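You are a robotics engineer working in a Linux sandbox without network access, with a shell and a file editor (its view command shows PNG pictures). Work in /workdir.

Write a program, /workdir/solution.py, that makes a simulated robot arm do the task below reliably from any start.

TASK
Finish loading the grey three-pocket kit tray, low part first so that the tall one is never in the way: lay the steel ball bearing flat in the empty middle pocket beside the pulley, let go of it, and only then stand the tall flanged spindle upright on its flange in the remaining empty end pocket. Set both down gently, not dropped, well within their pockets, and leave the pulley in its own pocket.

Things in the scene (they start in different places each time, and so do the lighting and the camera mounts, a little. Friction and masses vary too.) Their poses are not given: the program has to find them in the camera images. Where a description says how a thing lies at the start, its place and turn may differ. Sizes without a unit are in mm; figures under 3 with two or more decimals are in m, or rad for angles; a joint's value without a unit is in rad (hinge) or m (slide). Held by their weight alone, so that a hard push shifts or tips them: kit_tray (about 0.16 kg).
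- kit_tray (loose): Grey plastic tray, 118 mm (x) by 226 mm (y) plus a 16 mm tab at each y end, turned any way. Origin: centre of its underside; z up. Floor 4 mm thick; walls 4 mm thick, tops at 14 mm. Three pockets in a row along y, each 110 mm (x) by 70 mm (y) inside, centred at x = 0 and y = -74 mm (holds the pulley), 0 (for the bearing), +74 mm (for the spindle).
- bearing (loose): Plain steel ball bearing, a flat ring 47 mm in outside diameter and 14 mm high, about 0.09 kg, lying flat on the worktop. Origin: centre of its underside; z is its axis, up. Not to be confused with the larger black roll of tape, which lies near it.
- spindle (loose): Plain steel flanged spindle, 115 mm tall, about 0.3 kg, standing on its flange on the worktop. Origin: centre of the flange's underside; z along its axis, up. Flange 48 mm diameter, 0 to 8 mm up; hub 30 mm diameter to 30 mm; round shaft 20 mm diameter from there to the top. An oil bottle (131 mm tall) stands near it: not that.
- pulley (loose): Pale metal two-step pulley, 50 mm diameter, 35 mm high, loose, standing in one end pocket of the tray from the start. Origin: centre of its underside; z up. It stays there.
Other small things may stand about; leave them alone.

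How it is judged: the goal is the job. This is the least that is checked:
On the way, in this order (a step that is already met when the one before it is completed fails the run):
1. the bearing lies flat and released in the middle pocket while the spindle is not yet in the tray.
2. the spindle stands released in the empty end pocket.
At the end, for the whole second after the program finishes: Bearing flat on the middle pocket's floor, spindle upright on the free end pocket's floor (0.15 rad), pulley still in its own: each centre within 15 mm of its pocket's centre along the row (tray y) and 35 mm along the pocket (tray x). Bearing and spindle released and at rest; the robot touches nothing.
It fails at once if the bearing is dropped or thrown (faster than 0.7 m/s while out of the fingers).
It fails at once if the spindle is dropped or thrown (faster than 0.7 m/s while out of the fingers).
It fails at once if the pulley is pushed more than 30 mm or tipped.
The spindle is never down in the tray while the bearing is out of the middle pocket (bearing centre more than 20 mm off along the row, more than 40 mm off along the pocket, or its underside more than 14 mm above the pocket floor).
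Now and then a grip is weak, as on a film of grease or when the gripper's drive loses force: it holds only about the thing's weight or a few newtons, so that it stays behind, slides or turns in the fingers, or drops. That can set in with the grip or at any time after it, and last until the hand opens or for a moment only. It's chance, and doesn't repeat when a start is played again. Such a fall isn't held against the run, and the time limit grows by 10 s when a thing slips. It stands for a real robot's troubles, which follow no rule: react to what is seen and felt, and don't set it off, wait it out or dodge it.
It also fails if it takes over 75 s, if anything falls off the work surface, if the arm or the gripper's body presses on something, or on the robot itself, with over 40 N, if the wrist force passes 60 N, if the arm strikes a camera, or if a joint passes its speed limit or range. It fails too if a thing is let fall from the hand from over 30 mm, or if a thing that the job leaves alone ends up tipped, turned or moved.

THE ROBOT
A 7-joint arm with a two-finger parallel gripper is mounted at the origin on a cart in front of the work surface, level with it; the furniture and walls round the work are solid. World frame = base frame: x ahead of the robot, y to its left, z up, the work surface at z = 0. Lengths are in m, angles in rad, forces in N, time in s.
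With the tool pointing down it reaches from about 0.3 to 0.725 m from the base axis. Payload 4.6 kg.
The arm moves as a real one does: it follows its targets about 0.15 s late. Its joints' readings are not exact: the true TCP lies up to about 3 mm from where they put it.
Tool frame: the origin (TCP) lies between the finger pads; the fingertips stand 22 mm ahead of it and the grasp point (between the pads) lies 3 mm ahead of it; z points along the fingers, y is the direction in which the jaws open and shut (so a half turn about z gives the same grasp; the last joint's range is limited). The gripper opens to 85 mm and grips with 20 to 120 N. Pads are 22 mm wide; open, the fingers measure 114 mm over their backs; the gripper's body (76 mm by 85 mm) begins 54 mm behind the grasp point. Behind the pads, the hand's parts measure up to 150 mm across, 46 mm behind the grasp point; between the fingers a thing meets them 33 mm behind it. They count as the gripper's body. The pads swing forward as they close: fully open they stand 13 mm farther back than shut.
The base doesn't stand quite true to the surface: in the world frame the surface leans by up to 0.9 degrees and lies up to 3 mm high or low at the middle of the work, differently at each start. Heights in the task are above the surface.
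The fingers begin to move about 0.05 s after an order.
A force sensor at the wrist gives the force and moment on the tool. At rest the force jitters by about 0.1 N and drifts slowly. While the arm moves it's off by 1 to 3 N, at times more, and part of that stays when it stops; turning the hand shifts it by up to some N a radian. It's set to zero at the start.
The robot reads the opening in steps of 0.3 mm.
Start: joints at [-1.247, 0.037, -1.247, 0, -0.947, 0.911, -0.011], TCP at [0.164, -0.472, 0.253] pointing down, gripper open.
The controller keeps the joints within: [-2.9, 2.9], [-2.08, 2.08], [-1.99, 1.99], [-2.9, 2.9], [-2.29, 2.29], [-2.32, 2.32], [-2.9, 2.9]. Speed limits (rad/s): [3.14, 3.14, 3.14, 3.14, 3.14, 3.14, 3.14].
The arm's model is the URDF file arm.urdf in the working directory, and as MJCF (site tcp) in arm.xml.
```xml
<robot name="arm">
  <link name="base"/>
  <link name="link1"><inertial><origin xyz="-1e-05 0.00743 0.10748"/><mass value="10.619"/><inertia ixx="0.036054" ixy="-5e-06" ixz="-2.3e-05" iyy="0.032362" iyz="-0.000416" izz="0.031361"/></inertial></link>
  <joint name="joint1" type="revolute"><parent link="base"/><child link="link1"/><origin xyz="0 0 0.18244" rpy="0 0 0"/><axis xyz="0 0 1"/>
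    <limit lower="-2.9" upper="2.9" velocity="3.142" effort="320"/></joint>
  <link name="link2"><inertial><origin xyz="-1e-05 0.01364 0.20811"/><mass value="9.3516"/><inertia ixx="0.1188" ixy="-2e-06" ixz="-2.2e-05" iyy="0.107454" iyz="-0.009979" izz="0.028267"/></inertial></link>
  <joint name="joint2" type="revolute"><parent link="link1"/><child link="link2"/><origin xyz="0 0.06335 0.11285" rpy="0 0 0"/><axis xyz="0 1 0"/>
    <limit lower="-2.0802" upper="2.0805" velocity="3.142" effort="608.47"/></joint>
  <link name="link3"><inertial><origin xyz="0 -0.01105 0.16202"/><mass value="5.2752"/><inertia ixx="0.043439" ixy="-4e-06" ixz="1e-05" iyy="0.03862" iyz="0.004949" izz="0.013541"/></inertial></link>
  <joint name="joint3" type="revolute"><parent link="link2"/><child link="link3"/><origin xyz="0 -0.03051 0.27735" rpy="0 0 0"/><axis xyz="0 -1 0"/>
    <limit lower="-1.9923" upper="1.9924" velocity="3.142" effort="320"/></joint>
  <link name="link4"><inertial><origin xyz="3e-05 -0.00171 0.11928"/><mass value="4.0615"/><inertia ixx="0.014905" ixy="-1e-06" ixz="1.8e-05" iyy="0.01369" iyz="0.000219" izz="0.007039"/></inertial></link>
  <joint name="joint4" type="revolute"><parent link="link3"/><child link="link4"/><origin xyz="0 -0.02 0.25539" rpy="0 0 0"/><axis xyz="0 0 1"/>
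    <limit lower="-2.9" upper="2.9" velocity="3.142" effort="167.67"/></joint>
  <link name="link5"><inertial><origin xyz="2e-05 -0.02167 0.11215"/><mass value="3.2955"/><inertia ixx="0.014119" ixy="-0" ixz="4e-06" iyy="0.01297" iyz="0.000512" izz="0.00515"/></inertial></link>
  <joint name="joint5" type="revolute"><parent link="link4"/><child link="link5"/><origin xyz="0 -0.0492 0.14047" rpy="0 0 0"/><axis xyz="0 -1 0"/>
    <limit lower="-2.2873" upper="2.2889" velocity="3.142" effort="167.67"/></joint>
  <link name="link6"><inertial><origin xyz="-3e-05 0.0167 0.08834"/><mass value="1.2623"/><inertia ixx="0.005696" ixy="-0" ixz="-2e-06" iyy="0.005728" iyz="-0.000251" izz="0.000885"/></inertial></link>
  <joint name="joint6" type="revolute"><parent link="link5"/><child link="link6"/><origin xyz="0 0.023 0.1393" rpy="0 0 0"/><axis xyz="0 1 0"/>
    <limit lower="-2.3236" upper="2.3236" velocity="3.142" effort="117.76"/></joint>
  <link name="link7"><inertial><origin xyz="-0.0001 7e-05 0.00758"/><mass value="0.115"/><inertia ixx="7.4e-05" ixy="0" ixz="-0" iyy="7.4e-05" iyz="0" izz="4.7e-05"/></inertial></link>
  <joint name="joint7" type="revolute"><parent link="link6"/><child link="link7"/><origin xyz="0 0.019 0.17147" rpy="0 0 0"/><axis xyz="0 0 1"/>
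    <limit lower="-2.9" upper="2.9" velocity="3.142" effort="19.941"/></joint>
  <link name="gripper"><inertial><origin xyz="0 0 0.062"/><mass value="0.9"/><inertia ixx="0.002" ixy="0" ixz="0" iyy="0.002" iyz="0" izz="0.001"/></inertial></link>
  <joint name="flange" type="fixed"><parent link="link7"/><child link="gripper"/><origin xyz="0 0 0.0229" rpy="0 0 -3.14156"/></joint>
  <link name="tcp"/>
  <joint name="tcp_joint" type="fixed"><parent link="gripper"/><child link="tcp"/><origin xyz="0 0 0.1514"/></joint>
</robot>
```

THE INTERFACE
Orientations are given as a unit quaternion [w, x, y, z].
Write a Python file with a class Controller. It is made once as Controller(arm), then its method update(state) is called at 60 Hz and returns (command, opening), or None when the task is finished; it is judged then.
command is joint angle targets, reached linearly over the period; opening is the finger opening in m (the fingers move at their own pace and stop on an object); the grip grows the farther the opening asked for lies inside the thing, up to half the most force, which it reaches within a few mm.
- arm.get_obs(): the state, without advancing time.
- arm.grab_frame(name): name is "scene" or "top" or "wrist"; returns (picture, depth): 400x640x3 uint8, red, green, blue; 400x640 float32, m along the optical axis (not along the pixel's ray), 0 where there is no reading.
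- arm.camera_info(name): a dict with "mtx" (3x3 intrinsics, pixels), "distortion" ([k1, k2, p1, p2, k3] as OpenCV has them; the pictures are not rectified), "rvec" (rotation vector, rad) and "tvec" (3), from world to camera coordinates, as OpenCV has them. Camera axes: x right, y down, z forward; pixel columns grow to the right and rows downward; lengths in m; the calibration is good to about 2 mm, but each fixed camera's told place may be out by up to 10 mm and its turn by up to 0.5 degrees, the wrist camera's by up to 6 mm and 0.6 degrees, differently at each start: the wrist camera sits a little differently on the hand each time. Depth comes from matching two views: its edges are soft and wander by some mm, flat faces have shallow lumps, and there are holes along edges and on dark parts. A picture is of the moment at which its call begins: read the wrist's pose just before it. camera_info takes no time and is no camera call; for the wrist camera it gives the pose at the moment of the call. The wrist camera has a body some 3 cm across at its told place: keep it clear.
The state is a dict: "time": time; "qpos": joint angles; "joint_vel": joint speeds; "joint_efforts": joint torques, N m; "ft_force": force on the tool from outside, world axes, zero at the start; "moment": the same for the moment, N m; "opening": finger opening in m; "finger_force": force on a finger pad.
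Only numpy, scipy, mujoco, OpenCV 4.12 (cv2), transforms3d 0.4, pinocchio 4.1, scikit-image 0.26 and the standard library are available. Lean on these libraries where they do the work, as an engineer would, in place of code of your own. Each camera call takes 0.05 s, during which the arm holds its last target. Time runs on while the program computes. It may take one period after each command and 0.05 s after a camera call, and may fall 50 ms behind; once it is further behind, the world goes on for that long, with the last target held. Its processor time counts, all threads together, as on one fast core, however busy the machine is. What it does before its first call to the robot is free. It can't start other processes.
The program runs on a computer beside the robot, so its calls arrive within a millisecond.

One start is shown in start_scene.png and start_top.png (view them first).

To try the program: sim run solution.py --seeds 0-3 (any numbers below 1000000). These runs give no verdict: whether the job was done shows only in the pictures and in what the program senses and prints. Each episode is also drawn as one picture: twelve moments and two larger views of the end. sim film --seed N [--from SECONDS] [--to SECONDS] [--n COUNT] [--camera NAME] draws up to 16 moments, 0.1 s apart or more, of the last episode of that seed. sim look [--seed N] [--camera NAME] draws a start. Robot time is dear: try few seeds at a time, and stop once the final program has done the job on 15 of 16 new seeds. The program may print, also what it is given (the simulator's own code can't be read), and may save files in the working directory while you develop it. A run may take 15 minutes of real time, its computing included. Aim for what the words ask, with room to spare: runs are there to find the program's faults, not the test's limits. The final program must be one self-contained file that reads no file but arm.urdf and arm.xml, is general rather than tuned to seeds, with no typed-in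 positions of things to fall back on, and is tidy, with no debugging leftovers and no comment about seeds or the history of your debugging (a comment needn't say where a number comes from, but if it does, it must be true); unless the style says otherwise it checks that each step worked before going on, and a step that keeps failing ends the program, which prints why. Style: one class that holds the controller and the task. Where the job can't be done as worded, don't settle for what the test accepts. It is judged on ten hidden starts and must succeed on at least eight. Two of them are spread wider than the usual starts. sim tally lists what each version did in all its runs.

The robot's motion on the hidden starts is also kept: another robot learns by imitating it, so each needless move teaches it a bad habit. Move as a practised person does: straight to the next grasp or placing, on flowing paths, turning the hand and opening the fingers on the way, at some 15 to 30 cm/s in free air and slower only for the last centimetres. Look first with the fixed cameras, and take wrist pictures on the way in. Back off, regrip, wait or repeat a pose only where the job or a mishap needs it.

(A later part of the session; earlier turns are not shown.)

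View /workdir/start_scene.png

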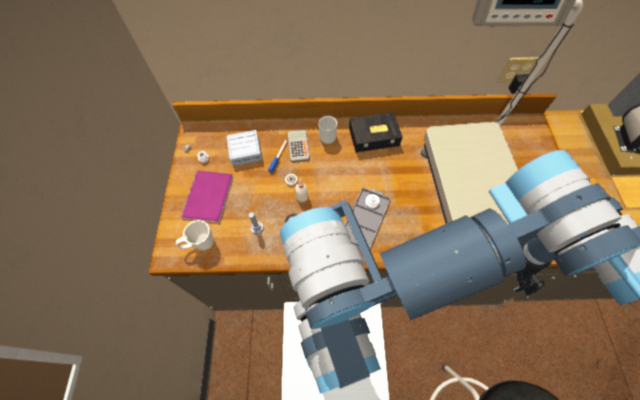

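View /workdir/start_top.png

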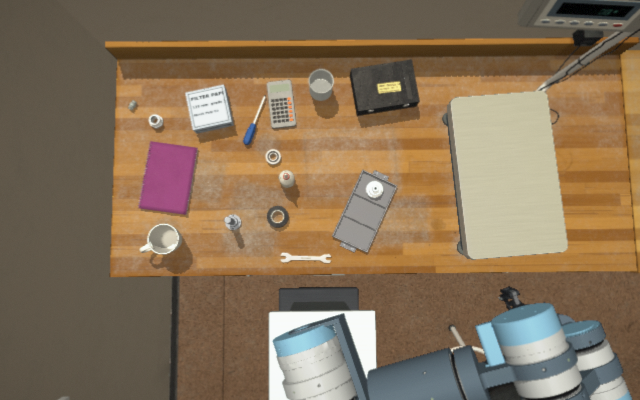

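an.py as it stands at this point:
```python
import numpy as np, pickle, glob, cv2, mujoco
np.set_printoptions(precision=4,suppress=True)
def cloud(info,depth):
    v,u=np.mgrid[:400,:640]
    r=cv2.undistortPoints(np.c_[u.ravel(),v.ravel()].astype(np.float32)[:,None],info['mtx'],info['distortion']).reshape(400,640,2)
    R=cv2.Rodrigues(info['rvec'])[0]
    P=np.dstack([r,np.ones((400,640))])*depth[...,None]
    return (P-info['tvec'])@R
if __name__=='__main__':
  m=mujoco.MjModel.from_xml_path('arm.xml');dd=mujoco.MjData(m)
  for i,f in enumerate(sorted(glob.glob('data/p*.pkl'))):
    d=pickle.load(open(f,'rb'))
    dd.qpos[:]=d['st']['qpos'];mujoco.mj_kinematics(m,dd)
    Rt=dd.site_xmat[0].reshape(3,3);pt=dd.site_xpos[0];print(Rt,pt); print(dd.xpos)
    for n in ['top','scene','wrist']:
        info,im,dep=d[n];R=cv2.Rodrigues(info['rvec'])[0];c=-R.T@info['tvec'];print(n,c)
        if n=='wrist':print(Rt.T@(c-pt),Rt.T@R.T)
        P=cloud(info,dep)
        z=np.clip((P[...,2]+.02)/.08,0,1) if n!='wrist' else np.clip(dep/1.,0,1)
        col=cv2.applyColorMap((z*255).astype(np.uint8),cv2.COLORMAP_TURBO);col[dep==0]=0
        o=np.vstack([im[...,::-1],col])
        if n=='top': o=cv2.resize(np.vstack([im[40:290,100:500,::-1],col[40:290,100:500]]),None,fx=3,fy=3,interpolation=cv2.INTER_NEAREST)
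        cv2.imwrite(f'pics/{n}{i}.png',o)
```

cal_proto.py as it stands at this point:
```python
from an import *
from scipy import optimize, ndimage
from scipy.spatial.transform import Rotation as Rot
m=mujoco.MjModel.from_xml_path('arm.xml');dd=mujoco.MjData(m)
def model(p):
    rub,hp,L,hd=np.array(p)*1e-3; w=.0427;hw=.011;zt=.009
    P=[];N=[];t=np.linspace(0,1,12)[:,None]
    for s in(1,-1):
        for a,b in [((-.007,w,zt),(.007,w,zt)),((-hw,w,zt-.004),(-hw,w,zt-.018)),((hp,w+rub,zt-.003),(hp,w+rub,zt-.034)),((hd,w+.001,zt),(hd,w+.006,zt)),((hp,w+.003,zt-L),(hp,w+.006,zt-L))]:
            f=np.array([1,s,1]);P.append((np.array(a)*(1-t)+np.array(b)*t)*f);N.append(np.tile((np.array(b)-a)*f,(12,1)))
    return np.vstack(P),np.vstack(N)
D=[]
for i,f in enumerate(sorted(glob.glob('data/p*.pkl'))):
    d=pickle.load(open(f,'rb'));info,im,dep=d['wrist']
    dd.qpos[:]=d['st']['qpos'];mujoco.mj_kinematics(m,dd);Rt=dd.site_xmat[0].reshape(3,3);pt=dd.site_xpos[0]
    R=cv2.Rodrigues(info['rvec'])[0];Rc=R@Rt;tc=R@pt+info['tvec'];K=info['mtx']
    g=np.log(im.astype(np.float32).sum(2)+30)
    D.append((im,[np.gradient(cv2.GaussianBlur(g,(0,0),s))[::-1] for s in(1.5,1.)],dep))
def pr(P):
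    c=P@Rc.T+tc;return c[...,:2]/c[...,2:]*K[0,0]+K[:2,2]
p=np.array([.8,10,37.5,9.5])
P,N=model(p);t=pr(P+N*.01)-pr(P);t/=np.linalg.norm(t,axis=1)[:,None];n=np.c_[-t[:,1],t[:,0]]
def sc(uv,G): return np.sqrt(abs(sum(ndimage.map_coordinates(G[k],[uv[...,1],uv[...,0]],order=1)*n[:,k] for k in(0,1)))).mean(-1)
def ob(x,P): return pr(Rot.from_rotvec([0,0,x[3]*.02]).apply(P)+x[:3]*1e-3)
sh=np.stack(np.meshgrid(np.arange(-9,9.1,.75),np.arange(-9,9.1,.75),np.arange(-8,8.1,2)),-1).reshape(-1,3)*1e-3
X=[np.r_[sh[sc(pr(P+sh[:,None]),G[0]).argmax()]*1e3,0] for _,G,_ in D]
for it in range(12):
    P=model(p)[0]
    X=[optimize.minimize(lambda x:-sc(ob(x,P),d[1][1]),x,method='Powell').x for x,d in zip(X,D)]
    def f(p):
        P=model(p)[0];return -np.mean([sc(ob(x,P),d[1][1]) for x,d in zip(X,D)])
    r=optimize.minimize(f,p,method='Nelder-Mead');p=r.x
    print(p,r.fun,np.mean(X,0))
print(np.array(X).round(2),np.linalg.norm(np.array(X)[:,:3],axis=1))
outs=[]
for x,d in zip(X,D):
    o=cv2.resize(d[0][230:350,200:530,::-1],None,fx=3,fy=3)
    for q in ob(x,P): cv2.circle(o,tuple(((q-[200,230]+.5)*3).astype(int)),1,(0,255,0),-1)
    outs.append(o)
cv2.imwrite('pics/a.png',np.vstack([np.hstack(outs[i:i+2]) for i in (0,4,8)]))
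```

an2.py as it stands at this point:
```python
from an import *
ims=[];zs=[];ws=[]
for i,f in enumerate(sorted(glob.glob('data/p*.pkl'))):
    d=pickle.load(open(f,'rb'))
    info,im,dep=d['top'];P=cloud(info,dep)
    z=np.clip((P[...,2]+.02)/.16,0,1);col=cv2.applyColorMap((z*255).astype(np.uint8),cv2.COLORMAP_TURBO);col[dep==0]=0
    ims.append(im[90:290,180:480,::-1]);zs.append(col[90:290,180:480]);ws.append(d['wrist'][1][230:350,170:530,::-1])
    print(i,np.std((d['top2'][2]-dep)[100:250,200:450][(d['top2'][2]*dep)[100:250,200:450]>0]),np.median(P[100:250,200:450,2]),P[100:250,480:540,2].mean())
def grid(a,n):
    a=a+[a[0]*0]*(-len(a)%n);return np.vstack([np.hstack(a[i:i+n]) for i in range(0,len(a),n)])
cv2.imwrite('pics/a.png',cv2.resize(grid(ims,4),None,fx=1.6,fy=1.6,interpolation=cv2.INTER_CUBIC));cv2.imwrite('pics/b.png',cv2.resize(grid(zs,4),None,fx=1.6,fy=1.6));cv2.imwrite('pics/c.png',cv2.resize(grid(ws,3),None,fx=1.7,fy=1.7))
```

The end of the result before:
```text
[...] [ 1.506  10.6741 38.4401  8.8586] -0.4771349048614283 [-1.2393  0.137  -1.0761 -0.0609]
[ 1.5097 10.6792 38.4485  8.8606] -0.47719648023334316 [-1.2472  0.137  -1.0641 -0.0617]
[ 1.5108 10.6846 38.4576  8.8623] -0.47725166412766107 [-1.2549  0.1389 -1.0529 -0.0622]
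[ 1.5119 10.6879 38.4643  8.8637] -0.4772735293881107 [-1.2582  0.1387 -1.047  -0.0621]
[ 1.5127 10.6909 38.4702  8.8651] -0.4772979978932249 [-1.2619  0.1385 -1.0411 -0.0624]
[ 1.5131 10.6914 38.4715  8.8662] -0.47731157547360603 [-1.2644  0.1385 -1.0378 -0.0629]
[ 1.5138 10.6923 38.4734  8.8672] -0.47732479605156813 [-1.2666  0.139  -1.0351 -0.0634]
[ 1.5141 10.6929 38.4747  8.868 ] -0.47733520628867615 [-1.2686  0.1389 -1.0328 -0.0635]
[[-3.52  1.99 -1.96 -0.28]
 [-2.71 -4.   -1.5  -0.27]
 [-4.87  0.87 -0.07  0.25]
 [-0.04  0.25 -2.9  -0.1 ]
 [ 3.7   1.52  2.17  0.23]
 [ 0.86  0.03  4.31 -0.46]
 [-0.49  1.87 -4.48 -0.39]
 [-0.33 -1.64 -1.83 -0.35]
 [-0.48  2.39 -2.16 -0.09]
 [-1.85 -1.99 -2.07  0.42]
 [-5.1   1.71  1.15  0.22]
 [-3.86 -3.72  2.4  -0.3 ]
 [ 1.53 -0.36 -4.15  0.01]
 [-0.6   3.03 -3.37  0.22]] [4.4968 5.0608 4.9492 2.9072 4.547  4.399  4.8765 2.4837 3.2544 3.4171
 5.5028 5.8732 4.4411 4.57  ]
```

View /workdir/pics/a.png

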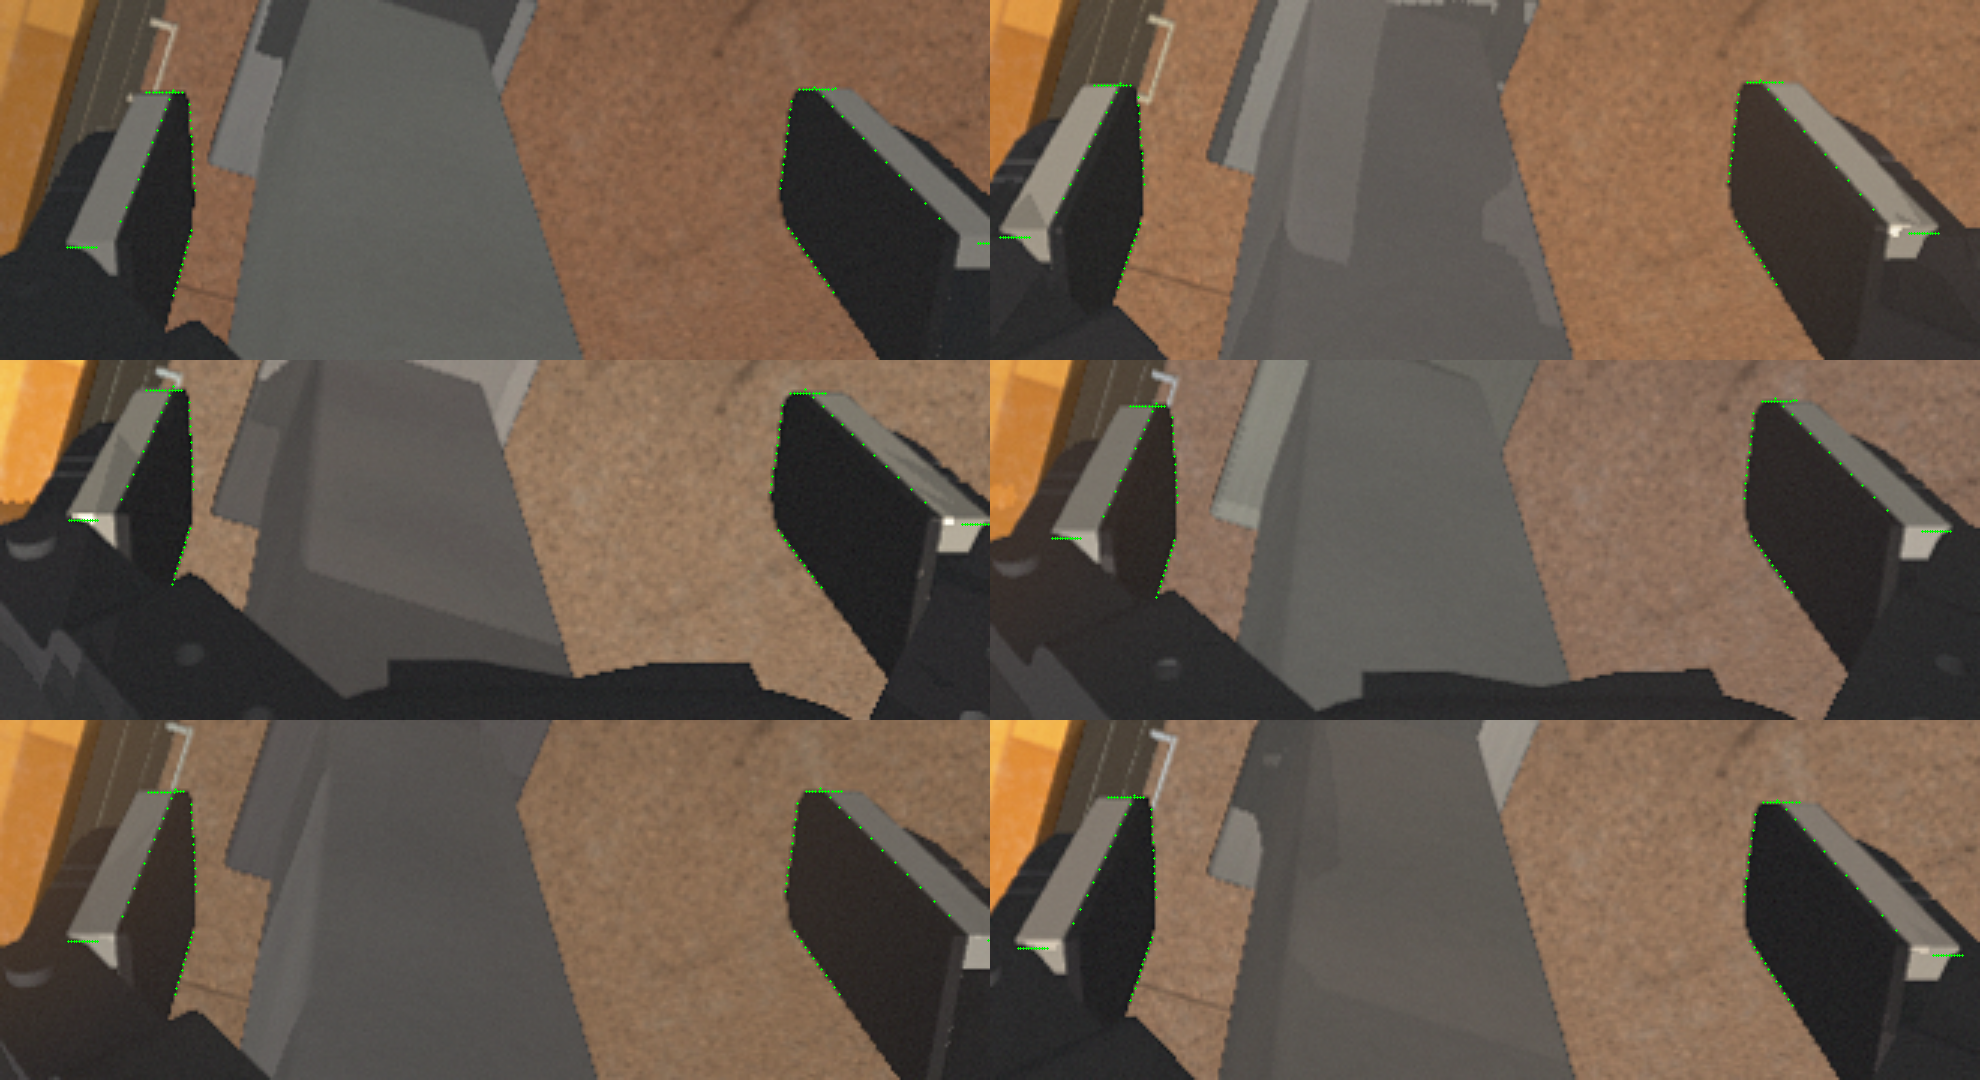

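```bash
cd /workdir; cat > solution.py <<'E'
"""Load the kit tray: the bearing into the middle pocket, then the spindle into the free end pocket.

The overhead camera finds the parts and maps the clutter.  The wrist camera, calibrated on the
finger pads, corrects each goal on the way in.  A hand pose is [x, y, z, yaw, tilt]: yaw is the
heading of the tool's x axis and tilt is a turn about the jaw axis, zero when pointing down.
"""
import itertools
from types import SimpleNamespace

import cv2
import mujoco
import numpy as np
from scipy import ndimage, optimize
from scipy.spatial.transform import Rotation

PERIOD = 1 / 60
SHUTTER = 0.05                      # time a camera call takes
SPEED, ACCEL, BRAKE = 0.28, 0.9, 0.45
TURN_RATE = 1.5
TOUCH_SPEED = 0.012
MARGIN = 0.02                       # room wanted round the hand in free air
REACH = 0.78

TRAY_HALF = np.array([0.059, 0.113])
TRAY_WALL, TRAY_FLOOR, POCKET_PITCH = 0.014, 0.004, 0.074

# Round parts are stacks of (inner radius, outer radius, bottom, top).
BEARING = [(0.010, 0.0235, 0.0, 0.014)]
SPINDLE = [(0.0, 0.024, 0.0, 0.008), (0.0, 0.015, 0.008, 0.030), (0.0, 0.010, 0.030, 0.115)]
PULLEY = [(0.0, 0.025, 0.0, 0.035)]
BOTTLE_HEIGHT = 0.131

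# Edges of an open finger's pad that the wrist camera sees, in the tool frame, in mm.
PAD_EDGES = [((-6, 42.7, 9), (8, 42.7, 9)), ((-10, 42.7, 5), (-10, 42.7, -9)),
             ((11.7, 44.2, 6), (11.7, 44.2, -25)), ((9.9, 43.7, 9), (9.9, 48.7, 9))]


class Controller:
    def __init__(self, arm):
        self.arm = arm
        self.model = mujoco.MjModel.from_xml_path("arm.xml")
        self.data = mujoco.MjData(self.model)
        self.rays = {}
        self.mount = np.eye(4)
        self.script = self.run()

    def update(self, state):
        self.state = state
        try:
            next(self.script)
        except StopIteration:
            return None
        except RuntimeError as reason:
            print(f"Stopped: {reason}")
            return None
        return self.joints.copy(), self.opening

    # ------------------------------------------------------------------ kinematics

    def forward(self, joints):
        self.data.qpos[:] = joints
        mujoco.mj_kinematics(self.model, self.data)
        return self.data.site_xpos[0].copy(), self.data.site_xmat[0].reshape(3, 3).copy()

    @staticmethod
    def attitude(pose):
        """Rotation matrix of a hand pose, or matrices of several."""
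        angles = np.stack([pose[..., 3], np.full_like(pose[..., 3], np.pi), pose[..., 4]], -1)
        return Rotation.from_euler("ZXY", angles).as_matrix()

    def inverse(self, pose, joints, rounds=3):
        """Joint angles near `joints` that reach `pose`; joints near a limit are moved least."""
        limit = self.model.jnt_range[:, 1]
        wanted = self.attitude(pose)
        jac = np.zeros((6, 7))
        for _ in range(rounds):
            place, turn = self.forward(joints)
            mujoco.mj_comPos(self.model, self.data)
            mujoco.mj_jacSite(self.model, self.data, jac[:3], jac[3:], 0)
            error = np.r_[pose[:3] - place, Rotation.from_matrix(wanted @ turn.T).as_rotvec()]
            ease = np.clip((limit - abs(joints)) / 0.6, 0.02, 1) ** 2 * [1, 1, 1, 0.3, 1, 1, 1]
            step = ease * (jac.T @ np.linalg.solve(jac * ease @ jac.T + 1e-6 * np.eye(6), error))
            joints = np.clip(joints + step / max(1, abs(step).max() / 0.3), 0.04 - limit, limit - 0.04)
        return joints

    # ------------------------------------------------------------------ cameras

    def picture(self, name):
        """Take a picture and work out its points in the world and how grey each pixel is."""
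        tcp, turn = self.forward(self.arm.get_obs()["qpos"])
        info = self.arm.camera_info(name)
        colour, depth = self.arm.grab_frame(name)
        return self.make_view(name, info, colour, depth, tcp, turn)

    def make_view(self, name, info, colour, depth, tcp, turn):
        if name not in self.rays:
            pixels = np.mgrid[:depth.shape[0], :depth.shape[1]][::-1].reshape(2, -1).T.astype(np.float32)
            flat = cv2.undistortPoints(pixels[:, None].copy(), info["mtx"], info["distortion"])
            self.rays[name] = np.dstack([flat.reshape(*depth.shape, 2), np.ones_like(depth)])
        axes = cv2.Rodrigues(np.asarray(info["rvec"], float))[0].T
        eye = -axes @ info["tvec"]
        if name == "wrist":
            eye = tcp + turn @ (self.mount[:3, :3] @ turn.T @ (eye - tcp) + self.mount[:3, 3])
            axes = turn @ self.mount[:3, :3] @ turn.T @ axes
        points = cv2.transform(self.rays[name] * depth[..., None], np.c_[axes, eye])
        red, green, blue = cv2.split(colour)
        bright = cv2.max(cv2.max(red, green), blue).astype(np.float32)
        grey = cv2.min(cv2.min(red, green), blue) / (bright + 1)
        view = SimpleNamespace(axes=axes, eye=eye, mtx=info["mtx"], k1=info["distortion"][0], tcp=tcp,
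                               turn=turn, points=points, valid=depth > 0, grey=grey, bright=bright)
        view.plane = self.fit_worktop(view)
        view.height = cv2.transform(points, np.array([[-view.plane[0], -view.plane[1], 1, -view.plane[2]]]))
        return view

    @staticmethod
    def fit_worktop(view):
        """(a, b, c) of the worktop z = ax + by + c, from the wood-coloured points."""
        points = view.points[::6, ::6][(view.valid[::6, ::6]) & (view.grey[::6, ::6] < 0.6)]
        points = points[(abs(points[:, 2]) < 0.04) & (np.hypot(points[:, 0], points[:, 1]) < REACH)]
        if len(points) < 100:
            return np.zeros(3)
        design = np.c_[points[:, :2], np.ones(len(points))]
        plane = np.array([0, 0, np.median(points[:, 2])])
        for _ in range(5):
            miss = abs(design @ plane - points[:, 2])
            near = miss < 2.5 * np.median(miss) + 1e-4
            plane = np.linalg.lstsq(design[near], points[near, 2], rcond=None)[0]
        return plane

    @staticmethod
    def project(view, points):
        seen = (points - view.eye).astype(np.float32) @ view.axes.astype(np.float32)
        x, y = seen[..., 0] / seen[..., 2], seen[..., 1] / seen[..., 2]
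        scale = np.float32(view.mtx[0, 0]) * (1 + np.float32(view.k1) * (x * x + y * y))
        return x * scale + np.float32(view.mtx[0, 2]), y * scale + np.float32(view.mtx[1, 2])

    @staticmethod
    def sample(image, pixels):
        return cv2.remap(image, *pixels, cv2.INTER_LINEAR, borderValue=np.nan)

    @staticmethod
    def shifts(*spans):
        """All combinations of offsets, each given as (half range, step)."""
        axes = [np.arange(-round(half / step), round(half / step) + 1) * step for half, step in spans]
        return np.stack(np.meshgrid(*axes, indexing="ij"), -1).reshape(-1, len(spans))

    def calibrate_wrist(self):
        """Find how the wrist camera really sits on the hand from the outline of the open pads."""
        view = self.picture("wrist")
        edges = np.array(PAD_EDGES) * 1e-3
        edges = np.concatenate([edges, edges * [1, -1, 1]])
        points = np.concatenate([np.linspace(a, b, 12) for a, b in edges])
        ends = np.array(self.project(view, view.tcp + edges @ view.turn.T))
        along = np.repeat(ends[..., 1] - ends[..., 0], 12, axis=1)
        along /= np.linalg.norm(along, axis=0)
        shade = np.log(view.bright + 10)

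        def sharpness(tool_points, slope):
            pixels = self.project(view, view.tcp + tool_points @ view.turn.T)
            across = self.sample(slope[0], pixels) * along[0] - self.sample(slope[1], pixels) * along[1]
            return np.sqrt(abs(across)).mean(-1)

        def moved(x):
            return Rotation.from_rotvec([0, 0, 0.01 * x[3]]).apply(points) + x[:3] * 1e-3

        coarse, fine = (np.gradient(cv2.GaussianBlur(shade, (0, 0), blur)) for blur in (1.5, 1.0))
        tries = self.shifts((0.009, 0.00075), (0.009, 0.00075), (0.008, 0.002))
        start = np.r_[tries[sharpness(points + tries[:, None], coarse).argmax()] * 1e3, 0]
        best = optimize.minimize(lambda x: -sharpness(moved(x)[None], fine)[0], start, method="Nelder-Mead",
                                 options={"initial_simplex": start + np.eye(5, 4) * 0.7, "xatol": 0.05}).x
        seen = np.eye(4)
        seen[:3, :3] = Rotation.from_rotvec([0, 0, 0.01 * best[3]]).as_matrix()
        seen[:3, 3] = best[:3] * 1e-3
        self.mount = np.linalg.inv(seen)
E
cat > ikt.py <<'E'
from an import *
import solution as S
c=S.Controller(None)
q0=np.array([-1.247,.037,-1.247,0,-.947,.911,-.011]);p0=np.array([.164,-.472,.253,-1.236,0])
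for tgt in [(.3,0,.02,0,0),(.35,.1,.02,0,0),(.5,.2,.02,1,0),(.62,.33,.02,0,0),(.72,.1,.02,0,0),(.76,.1,.02,0,0),(.72,.1,.2,0,0),(.5,.1,.02,0,.8),(.5,.1,.02,0,-.8),(.5,.1,.02,1.57,.8),(.65,.1,.02,0,.8),(.65,.1,.02,0,-.8),(.38,.1,.02,0,.8),(.38,.1,.02,0,-.8)]:
    q=q0
    for s in np.linspace(0,1,100): p=p0+(np.array(tgt)-p0)*s;q=c.inverse(p,q)
    x,R=c.forward(q);print(tgt,q.round(2),np.linalg.norm(x-p[:3]).round(4),R[:,2].round(2))
for f in sorted(glob.glob('data/p*.pkl')):
    d=pickle.load(open(f,'rb'))
    class A:
        get_obs=lambda s:d['st'];camera_info=lambda s,n:d[n][0];grab_frame=lambda s,n:d[n][1:]
    c=S.Controller(A());import time;t=time.time();c.calibrate_wrist();print(-c.mount[:3,3]*1e3,c.mount[0,1],time.time()-t)
E
python ikt.py
```

```text
Traceback (most recent call last):
  File "/workdir/ikt.py", line 3, in <module>
    c=S.Controller(None)
  File "/workdir/solution.py", line 45, in __init__
    self.script = self.run()
                  ^^^^^^^^
AttributeError: 'Controller' object has no attribute 'run'
```

```bash
cd /workdir; cat >> solution.py <<'E'

    # ------------------------------------------------------------------ finding things

    @staticmethod
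    def on_worktop(view, xy):
        return np.r_[xy[:2], view.plane @ [xy[0], xy[1], 1]]

    @staticmethod
    def inside(shape, points):
        """Which points, in a part's own frame, lie in its material."""
        x, y, z = points[..., 0], points[..., 1], points[..., 2]
        if shape is None:
            return (abs(x) < TRAY_HALF[0]) & (abs(y) < TRAY_HALF[1]) & (z > 0) & (z < TRAY_WALL)
        radius = np.hypot(x, y)
        return np.any([(radius >= r0) & (radius < r1) & (z > z0) & (z < z1) for r0, r1, z0, z1 in shape], 0)

    @staticmethod
    def rims(shape):
        """Points on a part's edges and their outward normals.  A shape of None is the tray."""
        if shape is None:
            (w, l), points, normals = TRAY_HALF, [], []
            for side, z in itertools.product((-1, 1), (0.0005, TRAY_WALL - 0.0005)):
                points += [(side * w, y, z) for y in np.linspace(-0.104, 0.104, 16)]
                normals += [(side, 0, 0)] * 16
                points += [(s * x, side * l, z) for s in (-1, 1) for x in np.linspace(0.034, 0.054, 8)]
                normals += [(0, side, 0)] * 16
            return np.array(points), np.array(normals, float)
        angle = np.linspace(0, 2 * np.pi, 32, endpoint=False)
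        ring = np.c_[np.cos(angle), np.sin(angle), 0 * angle]
        circles = [(r, z, sign) for r0, r1, z0, z1 in shape for r, sign in ((r0, -1), (r1, 1)) if r
                   for z in (z0 + 0.0005, z1 - 0.0005)]
        return (np.concatenate([ring * r + [0, 0, z] for r, z, _ in circles]),
                np.concatenate([ring * sign for _, _, sign in circles]))

    def outline(self, view, shape, place, turn, gap):
        """Pairs of points just inside and just outside a part's outline as the camera sees it."""
        points, normals = self.rims(shape)
        sight = (view.eye - place) @ turn - points
        sight /= np.linalg.norm(sight, axis=1, keepdims=True)
        ray = np.arange(-0.13, 0.13, 0.002)[:, None, None] * sight
        free = ~self.inside(shape, points + 0.001 * normals + ray).any(0)
        points, normals = points[free], normals[free]
        return np.array([points - gap * normals, points + gap * normals]) @ turn.T

    def features(self, view):
        """Smoothed images that set a part off from what it lies on, with the hand blanked out."""
        if not hasattr(view, "features"):
            view.features = cv2.GaussianBlur(view.grey, (0, 0), 0.8) / 0.3
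            if np.linalg.norm(view.eye - view.tcp) < 0.2:
                ahead = cv2.transform(view.points, np.r_[view.turn[:, 2], -view.turn[:, 2] @ view.tcp][None])
                hand = cv2.dilate(((ahead < 0.026) & view.valid).astype(np.uint8), np.ones((13, 13), np.uint8))
                view.features[hand > 0] = np.nan
        return view.features

    def match(self, view, shape, guess, spread, yaw_spread=0.0):
        """Fit a part's outline near guess = (x, y, yaw); returns the fit and a score from 0 to 1."""
        image, best = self.features(view), np.array(guess, float)
        pixel = np.linalg.norm(view.eye - self.on_worktop(view, best)) / view.mtx[0, 0]
        coarse = max(0.003, spread / 8)
        for half, step, yaw_half, gap in ((spread, coarse, yaw_spread, max(coarse, 1.3 * pixel)),
                                          (coarse, coarse / 4, yaw_spread / 2, 1.3 * pixel)):
            place = self.on_worktop(view, best)
            pairs = self.outline(view, shape, place, Rotation.from_euler("z", best[2]).as_matrix(), gap)
            moves = self.shifts((half, step), (half, step), (0, 1))
            results = []
            for yaw in np.unique(np.linspace(-yaw_half, yaw_half, 5)):
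                turned = pairs @ Rotation.from_euler("z", yaw).as_matrix().T + place
                inner, outer = (self.sample(image, self.project(view, p + moves[:, None])) for p in turned)
                contrast = np.tanh(1.5 * (inner - outer))
                seen = np.isfinite(contrast).sum(1)
                score = np.nansum(contrast, 1) / np.maximum(seen, 0.6 * pairs.shape[1])
                results.append((score.max(), best + moves[score.argmax()] + [0, 0, yaw]))
            score, best = max(results, key=lambda result: result[0])
        return best, float(score)

    def plan_view(self, view, image, cell):
        """An image resampled on a grid over the worktop, and that grid's points."""
        x, y = np.meshgrid(np.arange(0.2, 0.9, cell), np.arange(-0.7, 0.7, cell), indexing="ij")
        grid = np.dstack([x, y, view.plane[0] * x + view.plane[1] * y + view.plane[2] + 0.01])
        return np.nan_to_num(self.sample(image, self.project(view, grid))), grid

    @staticmethod
    def tray_frame(tray, xy):
        """Positions in the tray's frame."""
        c, s = np.cos(tray[2]), np.sin(tray[2])
        return (xy[..., :2] - tray[:2]) @ np.array([[c, -s], [s, c]])

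    def pocket(self, index):
        """Centre of pocket -1 (pulley), 0 (bearing) or 1 (spindle)."""
        return self.tray[:2] + index * POCKET_PITCH * np.array([-np.sin(self.tray[2]), np.cos(self.tray[2])])

    def find_tray(self, view):
        cell = 0.004
        grey, grid = self.plan_view(view, np.where(view.height < 0.045, np.minimum(view.grey, 0.8), 0.5), cell)
        patch = self.shifts((0.14, cell), (0.14, cell)).reshape(71, 71, 2)
        tries = []
        for yaw in np.arange(0, np.pi, np.pi / 36):
            beyond = (abs(self.tray_frame(np.array([0, 0, yaw]), patch)) - TRAY_HALF).max(-1)
            body, surround = beyond < 0, (beyond > 0) & (beyond < 0.012)
            score = cv2.filter2D(grey, -1, (body / body.sum() - surround / surround.sum()).astype(np.float32))
            score[np.hypot(grid[..., 0], grid[..., 1]) > REACH] = 0
            tries.append((score.max(), np.r_[grid.reshape(-1, 3)[score.argmax(), :2], yaw]))
        return self.match(view, None, max(tries, key=lambda t: t[0])[1], 0.009, 0.06)

    def find_pulley(self, view):
        """Turn the tray's frame so that the pulley, raised and pale, is in pocket -1."""
        around = self.shifts((0.054, 0.003), (0.033, 0.003))
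        c, s = np.cos(self.tray[2]), np.sin(self.tray[2])
        ends = []
        for index in (-1, 1):
            xy = self.pocket(index) + around @ np.array([[c, s], [-s, c]])
            pixels = self.project(view, np.c_[xy, xy @ view.plane[:2] + view.plane[2] + 0.02][None])
            height = self.sample(np.where(view.valid, view.height, 0), pixels)
            cue = height / 0.02 + self.sample(np.log(view.bright + 1), pixels) / 0.3
            cue = ndimage.uniform_filter(cue.reshape(37, 23), 11)[5:-5, 5:-5]
            ends.append((cue.max(), xy.reshape(37, 23, 2)[5:-5, 5:-5].reshape(-1, 2)[cue.argmax()]))
        if ends[1][0] > ends[0][0]:
            self.tray[2] += np.pi
        self.pulley = self.tray_frame(self.tray, max(ends, key=lambda end: end[0])[1])
        return abs(ends[1][0] - ends[0][0])

    def find_bearing(self, view):
        cell = 0.002
        grey, grid = self.plan_view(view, view.grey, cell)
        tall, _ = self.plan_view(view, ((view.height > 0.045) & view.valid).astype(np.float32), cell)
        radius = np.linalg.norm(self.shifts((0.032, cell), (0.032, cell)), axis=1).reshape(33, 33)
        hole, ring, surround = (cv2.filter2D(grey, -1, (band / band.sum()).astype(np.float32)) for band in
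                                (radius < 0.008, (radius > 0.012) & (radius < 0.022), (radius > 0.026) & (radius < 0.032)))
        score = ring - np.maximum(hole, surround)
        score[(cv2.blur(tall, (21, 21)) > 0.05) | (np.hypot(grid[..., 0], grid[..., 1]) > REACH)] = -1
        peaks = np.flatnonzero(score == cv2.dilate(score, np.ones((21, 21), np.uint8)))
        peaks = peaks[np.argsort(-score.flat[peaks])[:4]]
        fits = [self.match(view, BEARING, np.r_[grid.reshape(-1, 3)[p, :2], 0], 0.003) for p in peaks]
        return max(fits, key=lambda fit: fit[1])

    def tall_things(self, view):
        """Centre and width of each slim, tall thing; such things show partly as holes in the depth."""
        raised = view.valid & (view.height > 0.045)
        labels, _ = ndimage.label(raised | (~view.valid & ndimage.binary_dilation(raised, iterations=3)))
        things = []
        for label, box in enumerate(ndimage.find_objects(labels), 1):
            blob = labels[box] == label
            if 15 < blob.sum() < 400 and view.height[box][blob & raised[box]].max(initial=0) > 0.06:
                ray = self.rays["top"][box][blob].mean(0) @ view.axes.T
                distance = (view.plane[2] + 0.09 - view.eye[2]) / ray[2]
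                things.append(((view.eye + distance * ray)[:2], 2 * np.sqrt(blob.sum() / np.pi) * distance / view.mtx[0, 0]))
        return [thing for thing in things if np.linalg.norm(thing[0]) < REACH and thing[0][0] > 0.2]

    def map_clutter(self, view, tall):
        """Columns (x, y, top) of everything on the worktop that the job leaves alone."""
        height = cv2.medianBlur(np.where(view.valid, view.height, 0).astype(np.float32), 3)
        unlike_wood = cv2.morphologyEx(((view.grey > 0.66) | (view.bright < 0.45 * np.median(view.bright))).astype(np.uint8),
                                       cv2.MORPH_OPEN, np.ones((2, 2), np.uint8)) > 0
        keep = view.valid & (height > -0.03) & (height < 0.3) & ((height > 0.025) | unlike_wood)
        columns = np.c_[view.points[keep][:, :2], np.maximum(height[keep] + 0.005, 0.02)]
        keep = (np.linalg.norm(columns[:, :2], axis=1) < 0.9) & (columns[:, 0] > 0.28)
        keep &= np.linalg.norm(columns[:, :2] - self.bearing.place[:2], axis=1) > 0.033
        keep &= np.linalg.norm(columns[:, :2] - self.spindle.place[:2], axis=1) > 0.036
        keep &= (abs(self.tray_frame(self.tray, columns)) > TRAY_HALF + [0.006, 0.02]).any(1) | (columns[:, 2] > 0.06)
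        columns = columns[keep]
        columns = columns[np.argsort(-columns[:, 2])]
        columns = columns[np.unique(np.round(columns[:, :2] / 0.008), axis=0, return_index=True)[1]]
        spikes = [self.columns_of(xy, [(0, 0.008, 0, BOTTLE_HEIGHT), (0, 0.024, 0, 0.1)]) for xy, _ in tall
                  if np.linalg.norm(xy - self.spindle.place[:2]) > 0.03]
        return np.concatenate([columns] + spikes)

    @staticmethod
    def columns_of(xy, shape):
        angle = np.linspace(0, 2 * np.pi, 12, endpoint=False)
        return np.concatenate([np.c_[xy[0] + r * np.cos(angle), xy[1] + r * np.sin(angle), 0 * angle + top]
                               for _, r, _, top in shape])

    def survey(self):
        """Find the tray, the parts and the clutter with the overhead camera."""
        view = self.picture("top")
        tall = self.tall_things(view)
        spindles = [self.match(view, SPINDLE, np.r_[xy, 0], 0.015) for xy, width in tall if width < 0.037]
        found = {"tray": self.find_tray(view), "bearing": self.find_bearing(view),
                 "spindle": max(spindles, key=lambda fit: fit[1], default=(None, 0))}
        self.note("survey", found, tall)
        missing = [name for name, (_, score) in found.items() if score < 0.35]
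        if missing:
            return missing
        self.tray, self.tray_base = found["tray"][0], 0.0
        self.note("pulley", self.find_pulley(view))
        self.bearing.place = np.r_[found["bearing"][0][:2], 0]
        self.spindle.place = np.r_[found["spindle"][0][:2], 0]
        self.clutter = self.map_clutter(view, tall)
        return []

    def note(self, *what):
        pass

    def run(self):
        yield
E
cat > svt.py <<'E'
from an import *
import solution as S,time,sys
from types import SimpleNamespace as NS
outs=[]
for i,f in enumerate(sorted(glob.glob('data/p*.pkl'))):
    d=pickle.load(open(f,'rb'))
    class A:
        get_obs=lambda s:d['st'];camera_info=lambda s,n:d[n][0];grab_frame=lambda s,n:d[n][1:]
    c=S.Controller(A());c.bearing=NS();c.spindle=NS()
    def note(k,*w):
        if k=='survey':print(i,{n:round(v[1],2) for n,v in w[0].items()},[round(t[1]*1e3) for t in w[1]],end=' ')
        else: print(k,w,end=' ')
    c.note=note
    t=time.process_time();print(c.survey(),time.process_time()-t,len(c.clutter))
    v=c.picture('top');o=cv2.resize(d['top'][1][70:290,140:480,::-1],None,fx=1.9,fy=1.9)
    def dot(p,col,r):
        p=np.array(p)+[0,0,v.plane@[p[0],p[1],1]];u=np.array(c.project(v,p));cv2.circle(o,tuple(((u-[140,70]+.5)*1.9).astype(int)),r,col,-1)
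    for p in c.clutter: dot(p,(0,0,255) if p[2]>.03 else (255,255,0),1)
    dot(c.bearing.place,(0,255,0),3);dot(c.spindle.place,(255,0,255),3);dot(np.r_[c.pocket(0),0],(0,255,0),3);dot(np.r_[c.pocket(1),0],(255,0,255),3)
    outs.append(o)
outs.append(o*0)
cv2.imwrite('pics/a.png',np.vstack([np.hstack(outs[i:i+3]) for i in range(0,15,3)]))
E
python ikt.py; python svt.py
```

View /workdir/pics/a.png

```text
(0.3, 0, 0.02, 0, 0) [-0.02 -0.17 -1.92  0.   -1.71 -0.32 -0.02] 0.0 [ 0.  0. -1.]
(0.35, 0.1, 0.02, 0, 0) [ 0.26 -0.13 -1.87  0.   -1.33  0.07  0.26] 0.0 [ 0.  0. -1.]
(0.5, 0.2, 0.02, 1, 0) [ 0.37  0.26 -1.52  0.   -0.75  0.61 -0.63] 0.0 [ 0.  0. -1.]
(0.62, 0.33, 0.02, 0, 0) [ 0.48  0.79 -0.89  0.   -0.54  0.93  0.48] 0.0 [ 0.  0. -1.]
(0.72, 0.1, 0.02, 0, 0) [ 0.13  0.89 -0.75  0.   -0.5   0.99  0.13] 0.0 [ 0.  0. -1.]
(0.76, 0.1, 0.02, 0, 0) [ 0.12  1.07 -0.51  0.   -0.41  1.15  0.12] 0.0 [ 0.  0. -1.]
(0.72, 0.1, 0.2, 0, 0) [ 0.13  0.85 -0.46  0.   -0.5   1.33  0.13] 0.0 [ 0.  0. -1.]
(0.5, 0.1, 0.02, 0, 0.8) [ 0.73 -0.31 -1.95 -1.39 -2.25 -1.75  1.93] 0.4624 [ 0.96  0.23 -0.15]
(0.5, 0.1, 0.02, 0, -0.8) [ 0.11  1.19 -0.5   0.11 -0.61  1.64  0.15] 0.0 [-0.72  0.   -0.7 ]
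(0.5, 0.1, 0.02, 1.57, 0.8) [-0.42  0.39 -1.64  0.71 -0.75  0.77 -2.18] 0.0 [ 0.    0.72 -0.7 ]
(0.65, 0.1, 0.02, 0, 0.8) [ 0.47  0.22 -1.93 -0.95 -1.14 -0.73  1.25] 0.0 [ 0.72  0.   -0.7 ]
(0.65, 0.1, 0.02, 0, -0.8) [ 0.08  1.62  0.04  0.1  -0.05  2.28  0.15] 0.0854 [-0.7   0.01 -0.72]
(0.38, 0.1, 0.02, 0, 0.8) [-1.75 -2.04 -1.95  1.69 -2.25 -0.41 -0.16] 0.4001 [ 0.96 -0.09 -0.28]
(0.38, 0.1, 0.02, 0, -0.8) [ 0.13  0.78 -1.07  0.11 -0.85  1.24  0.15] 0.0 [-0.72  0.   -0.7 ]
[-4.6233  1.9449 -1.6305] -0.005145175101829323 1.8293211460113525
[-3.7644 -4.0594 -1.3359] -0.005629333156656823 0.9936201572418213
[-5.968   0.9218  0.1251] 0.005625174997023604 2.123215436935425
[-1.1328  0.2903 -2.5702] -0.0009135147430171349 0.7221183776855469
[2.7125 1.4786 2.4588] 0.0068316253594257696 1.0528638362884521
[-0.1149  0.1245  4.6463] -0.004292007423672707 1.6162528991699219
[-1.6104  1.8011 -4.4634] -0.008236542123451901 1.304978847503662
[-1.4798 -1.7366 -1.8338] -0.008320067491633297 0.9391813278198242
[-1.5063  2.4637 -1.8496] 8.351108886250597e-06 0.9126067161560059
[-2.9835 -2.0279 -2.0373] 0.006798232414403834 0.18548822402954102
[-6.142   1.7324  1.4621] 0.004704940287757272 0.7131845951080322
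[-5.0485 -3.7367  2.6428] -0.005393898636999125 1.0615389347076416
[ 0.3603 -0.3842 -3.7914] -0.0006745068598930497 0.909346342086792
[-1.6041  3.0705 -2.9709] 0.0044284082817422415 1.2166931629180908
0 {'tray': 0.93, 'bearing': 0.91, 'spindle': 0.87} [45, 24, 57] pulley (np.float32(2.6069717),) [] 2.299066103 3443
1 {'tray': 0.9, 'bearing': 0.89, 'spindle': 0.84} [23, 50, 60, 29] pulley (np.float32(2.1128998),) [] 2.2715060839999994 3551
2 {'tray': 0.9, 'bearing': 0.79, 'spindle': 0.91} [29, 43, 63] pulley (np.float32(2.1209583),) [] 2.251538386 3369
3 {'tray': 0.93, 'bearing': 0.77, 'spindle': 0.95} [27, 42] pulley (np.float32(1.357439),) [] 2.291585148000001 3467
4 {'tray': 0.76, 'bearing': 0.88, 'spindle': 0.94} [43, 28] pulley (np.float32(1.6701851),) [] 2.2455916490000014 3459
5 {'tray': 0.93, 'bearing': 0.9, 'spindle': 0.95} [30, 29, 46] pulley (np.float32(1.6070919),) [] 2.386136436000001 3549
6 {'tray': 0.92, 'bearing': 0.89, 'spindle': 0.91} [45, 30, 63] pulley (np.float32(1.7419815),) [] 2.5113503749999992 3438
7 {'tray': 0.87, 'bearing': 0.82, 'spindle': 0.9} [30, 59, 47] pulley (np.float32(1.9896202),) [] 2.4848285049999994 3399
8 {'tray': 0.91, 'bearing': 0.85, 'spindle': 0.93} [29, 43, 33, 57] pulley (np.float32(1.2252426),) [] 1.7675764729999983 3379
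9 {'tray': 0.92, 'bearing': 0.91, 'spindle': 0.95} [48, 25, 64] pulley (np.float32(0.9021702),) [] 1.5727829399999997 3437
10 {'tray': 0.94, 'bearing': 0.67, 'spindle': 0.94} [25, 50, 60] pulley (np.float32(2.888441),) [] 2.362618642000001 3621
11 {'tray': 0.88, 'bearing': 0.65, 'spindle': 0.94} [49, 25, 64, 29] pulley (np.float32(1.4182911),) [] 1.7649781130000015 3448
12 {'tray': 0.92, 'bearing': 0.93, 'spindle': 0.91} [28, 41, 60] pulley (np.float32(1.9103413),) [] 1.9478138369999982 3518
13 {'tray': 0.91, 'bearing': 0.75, 'spindle': 0.89} [41, 33, 60] pulley (np.float32(1.7076931),) [] 2.10017534 3445
```

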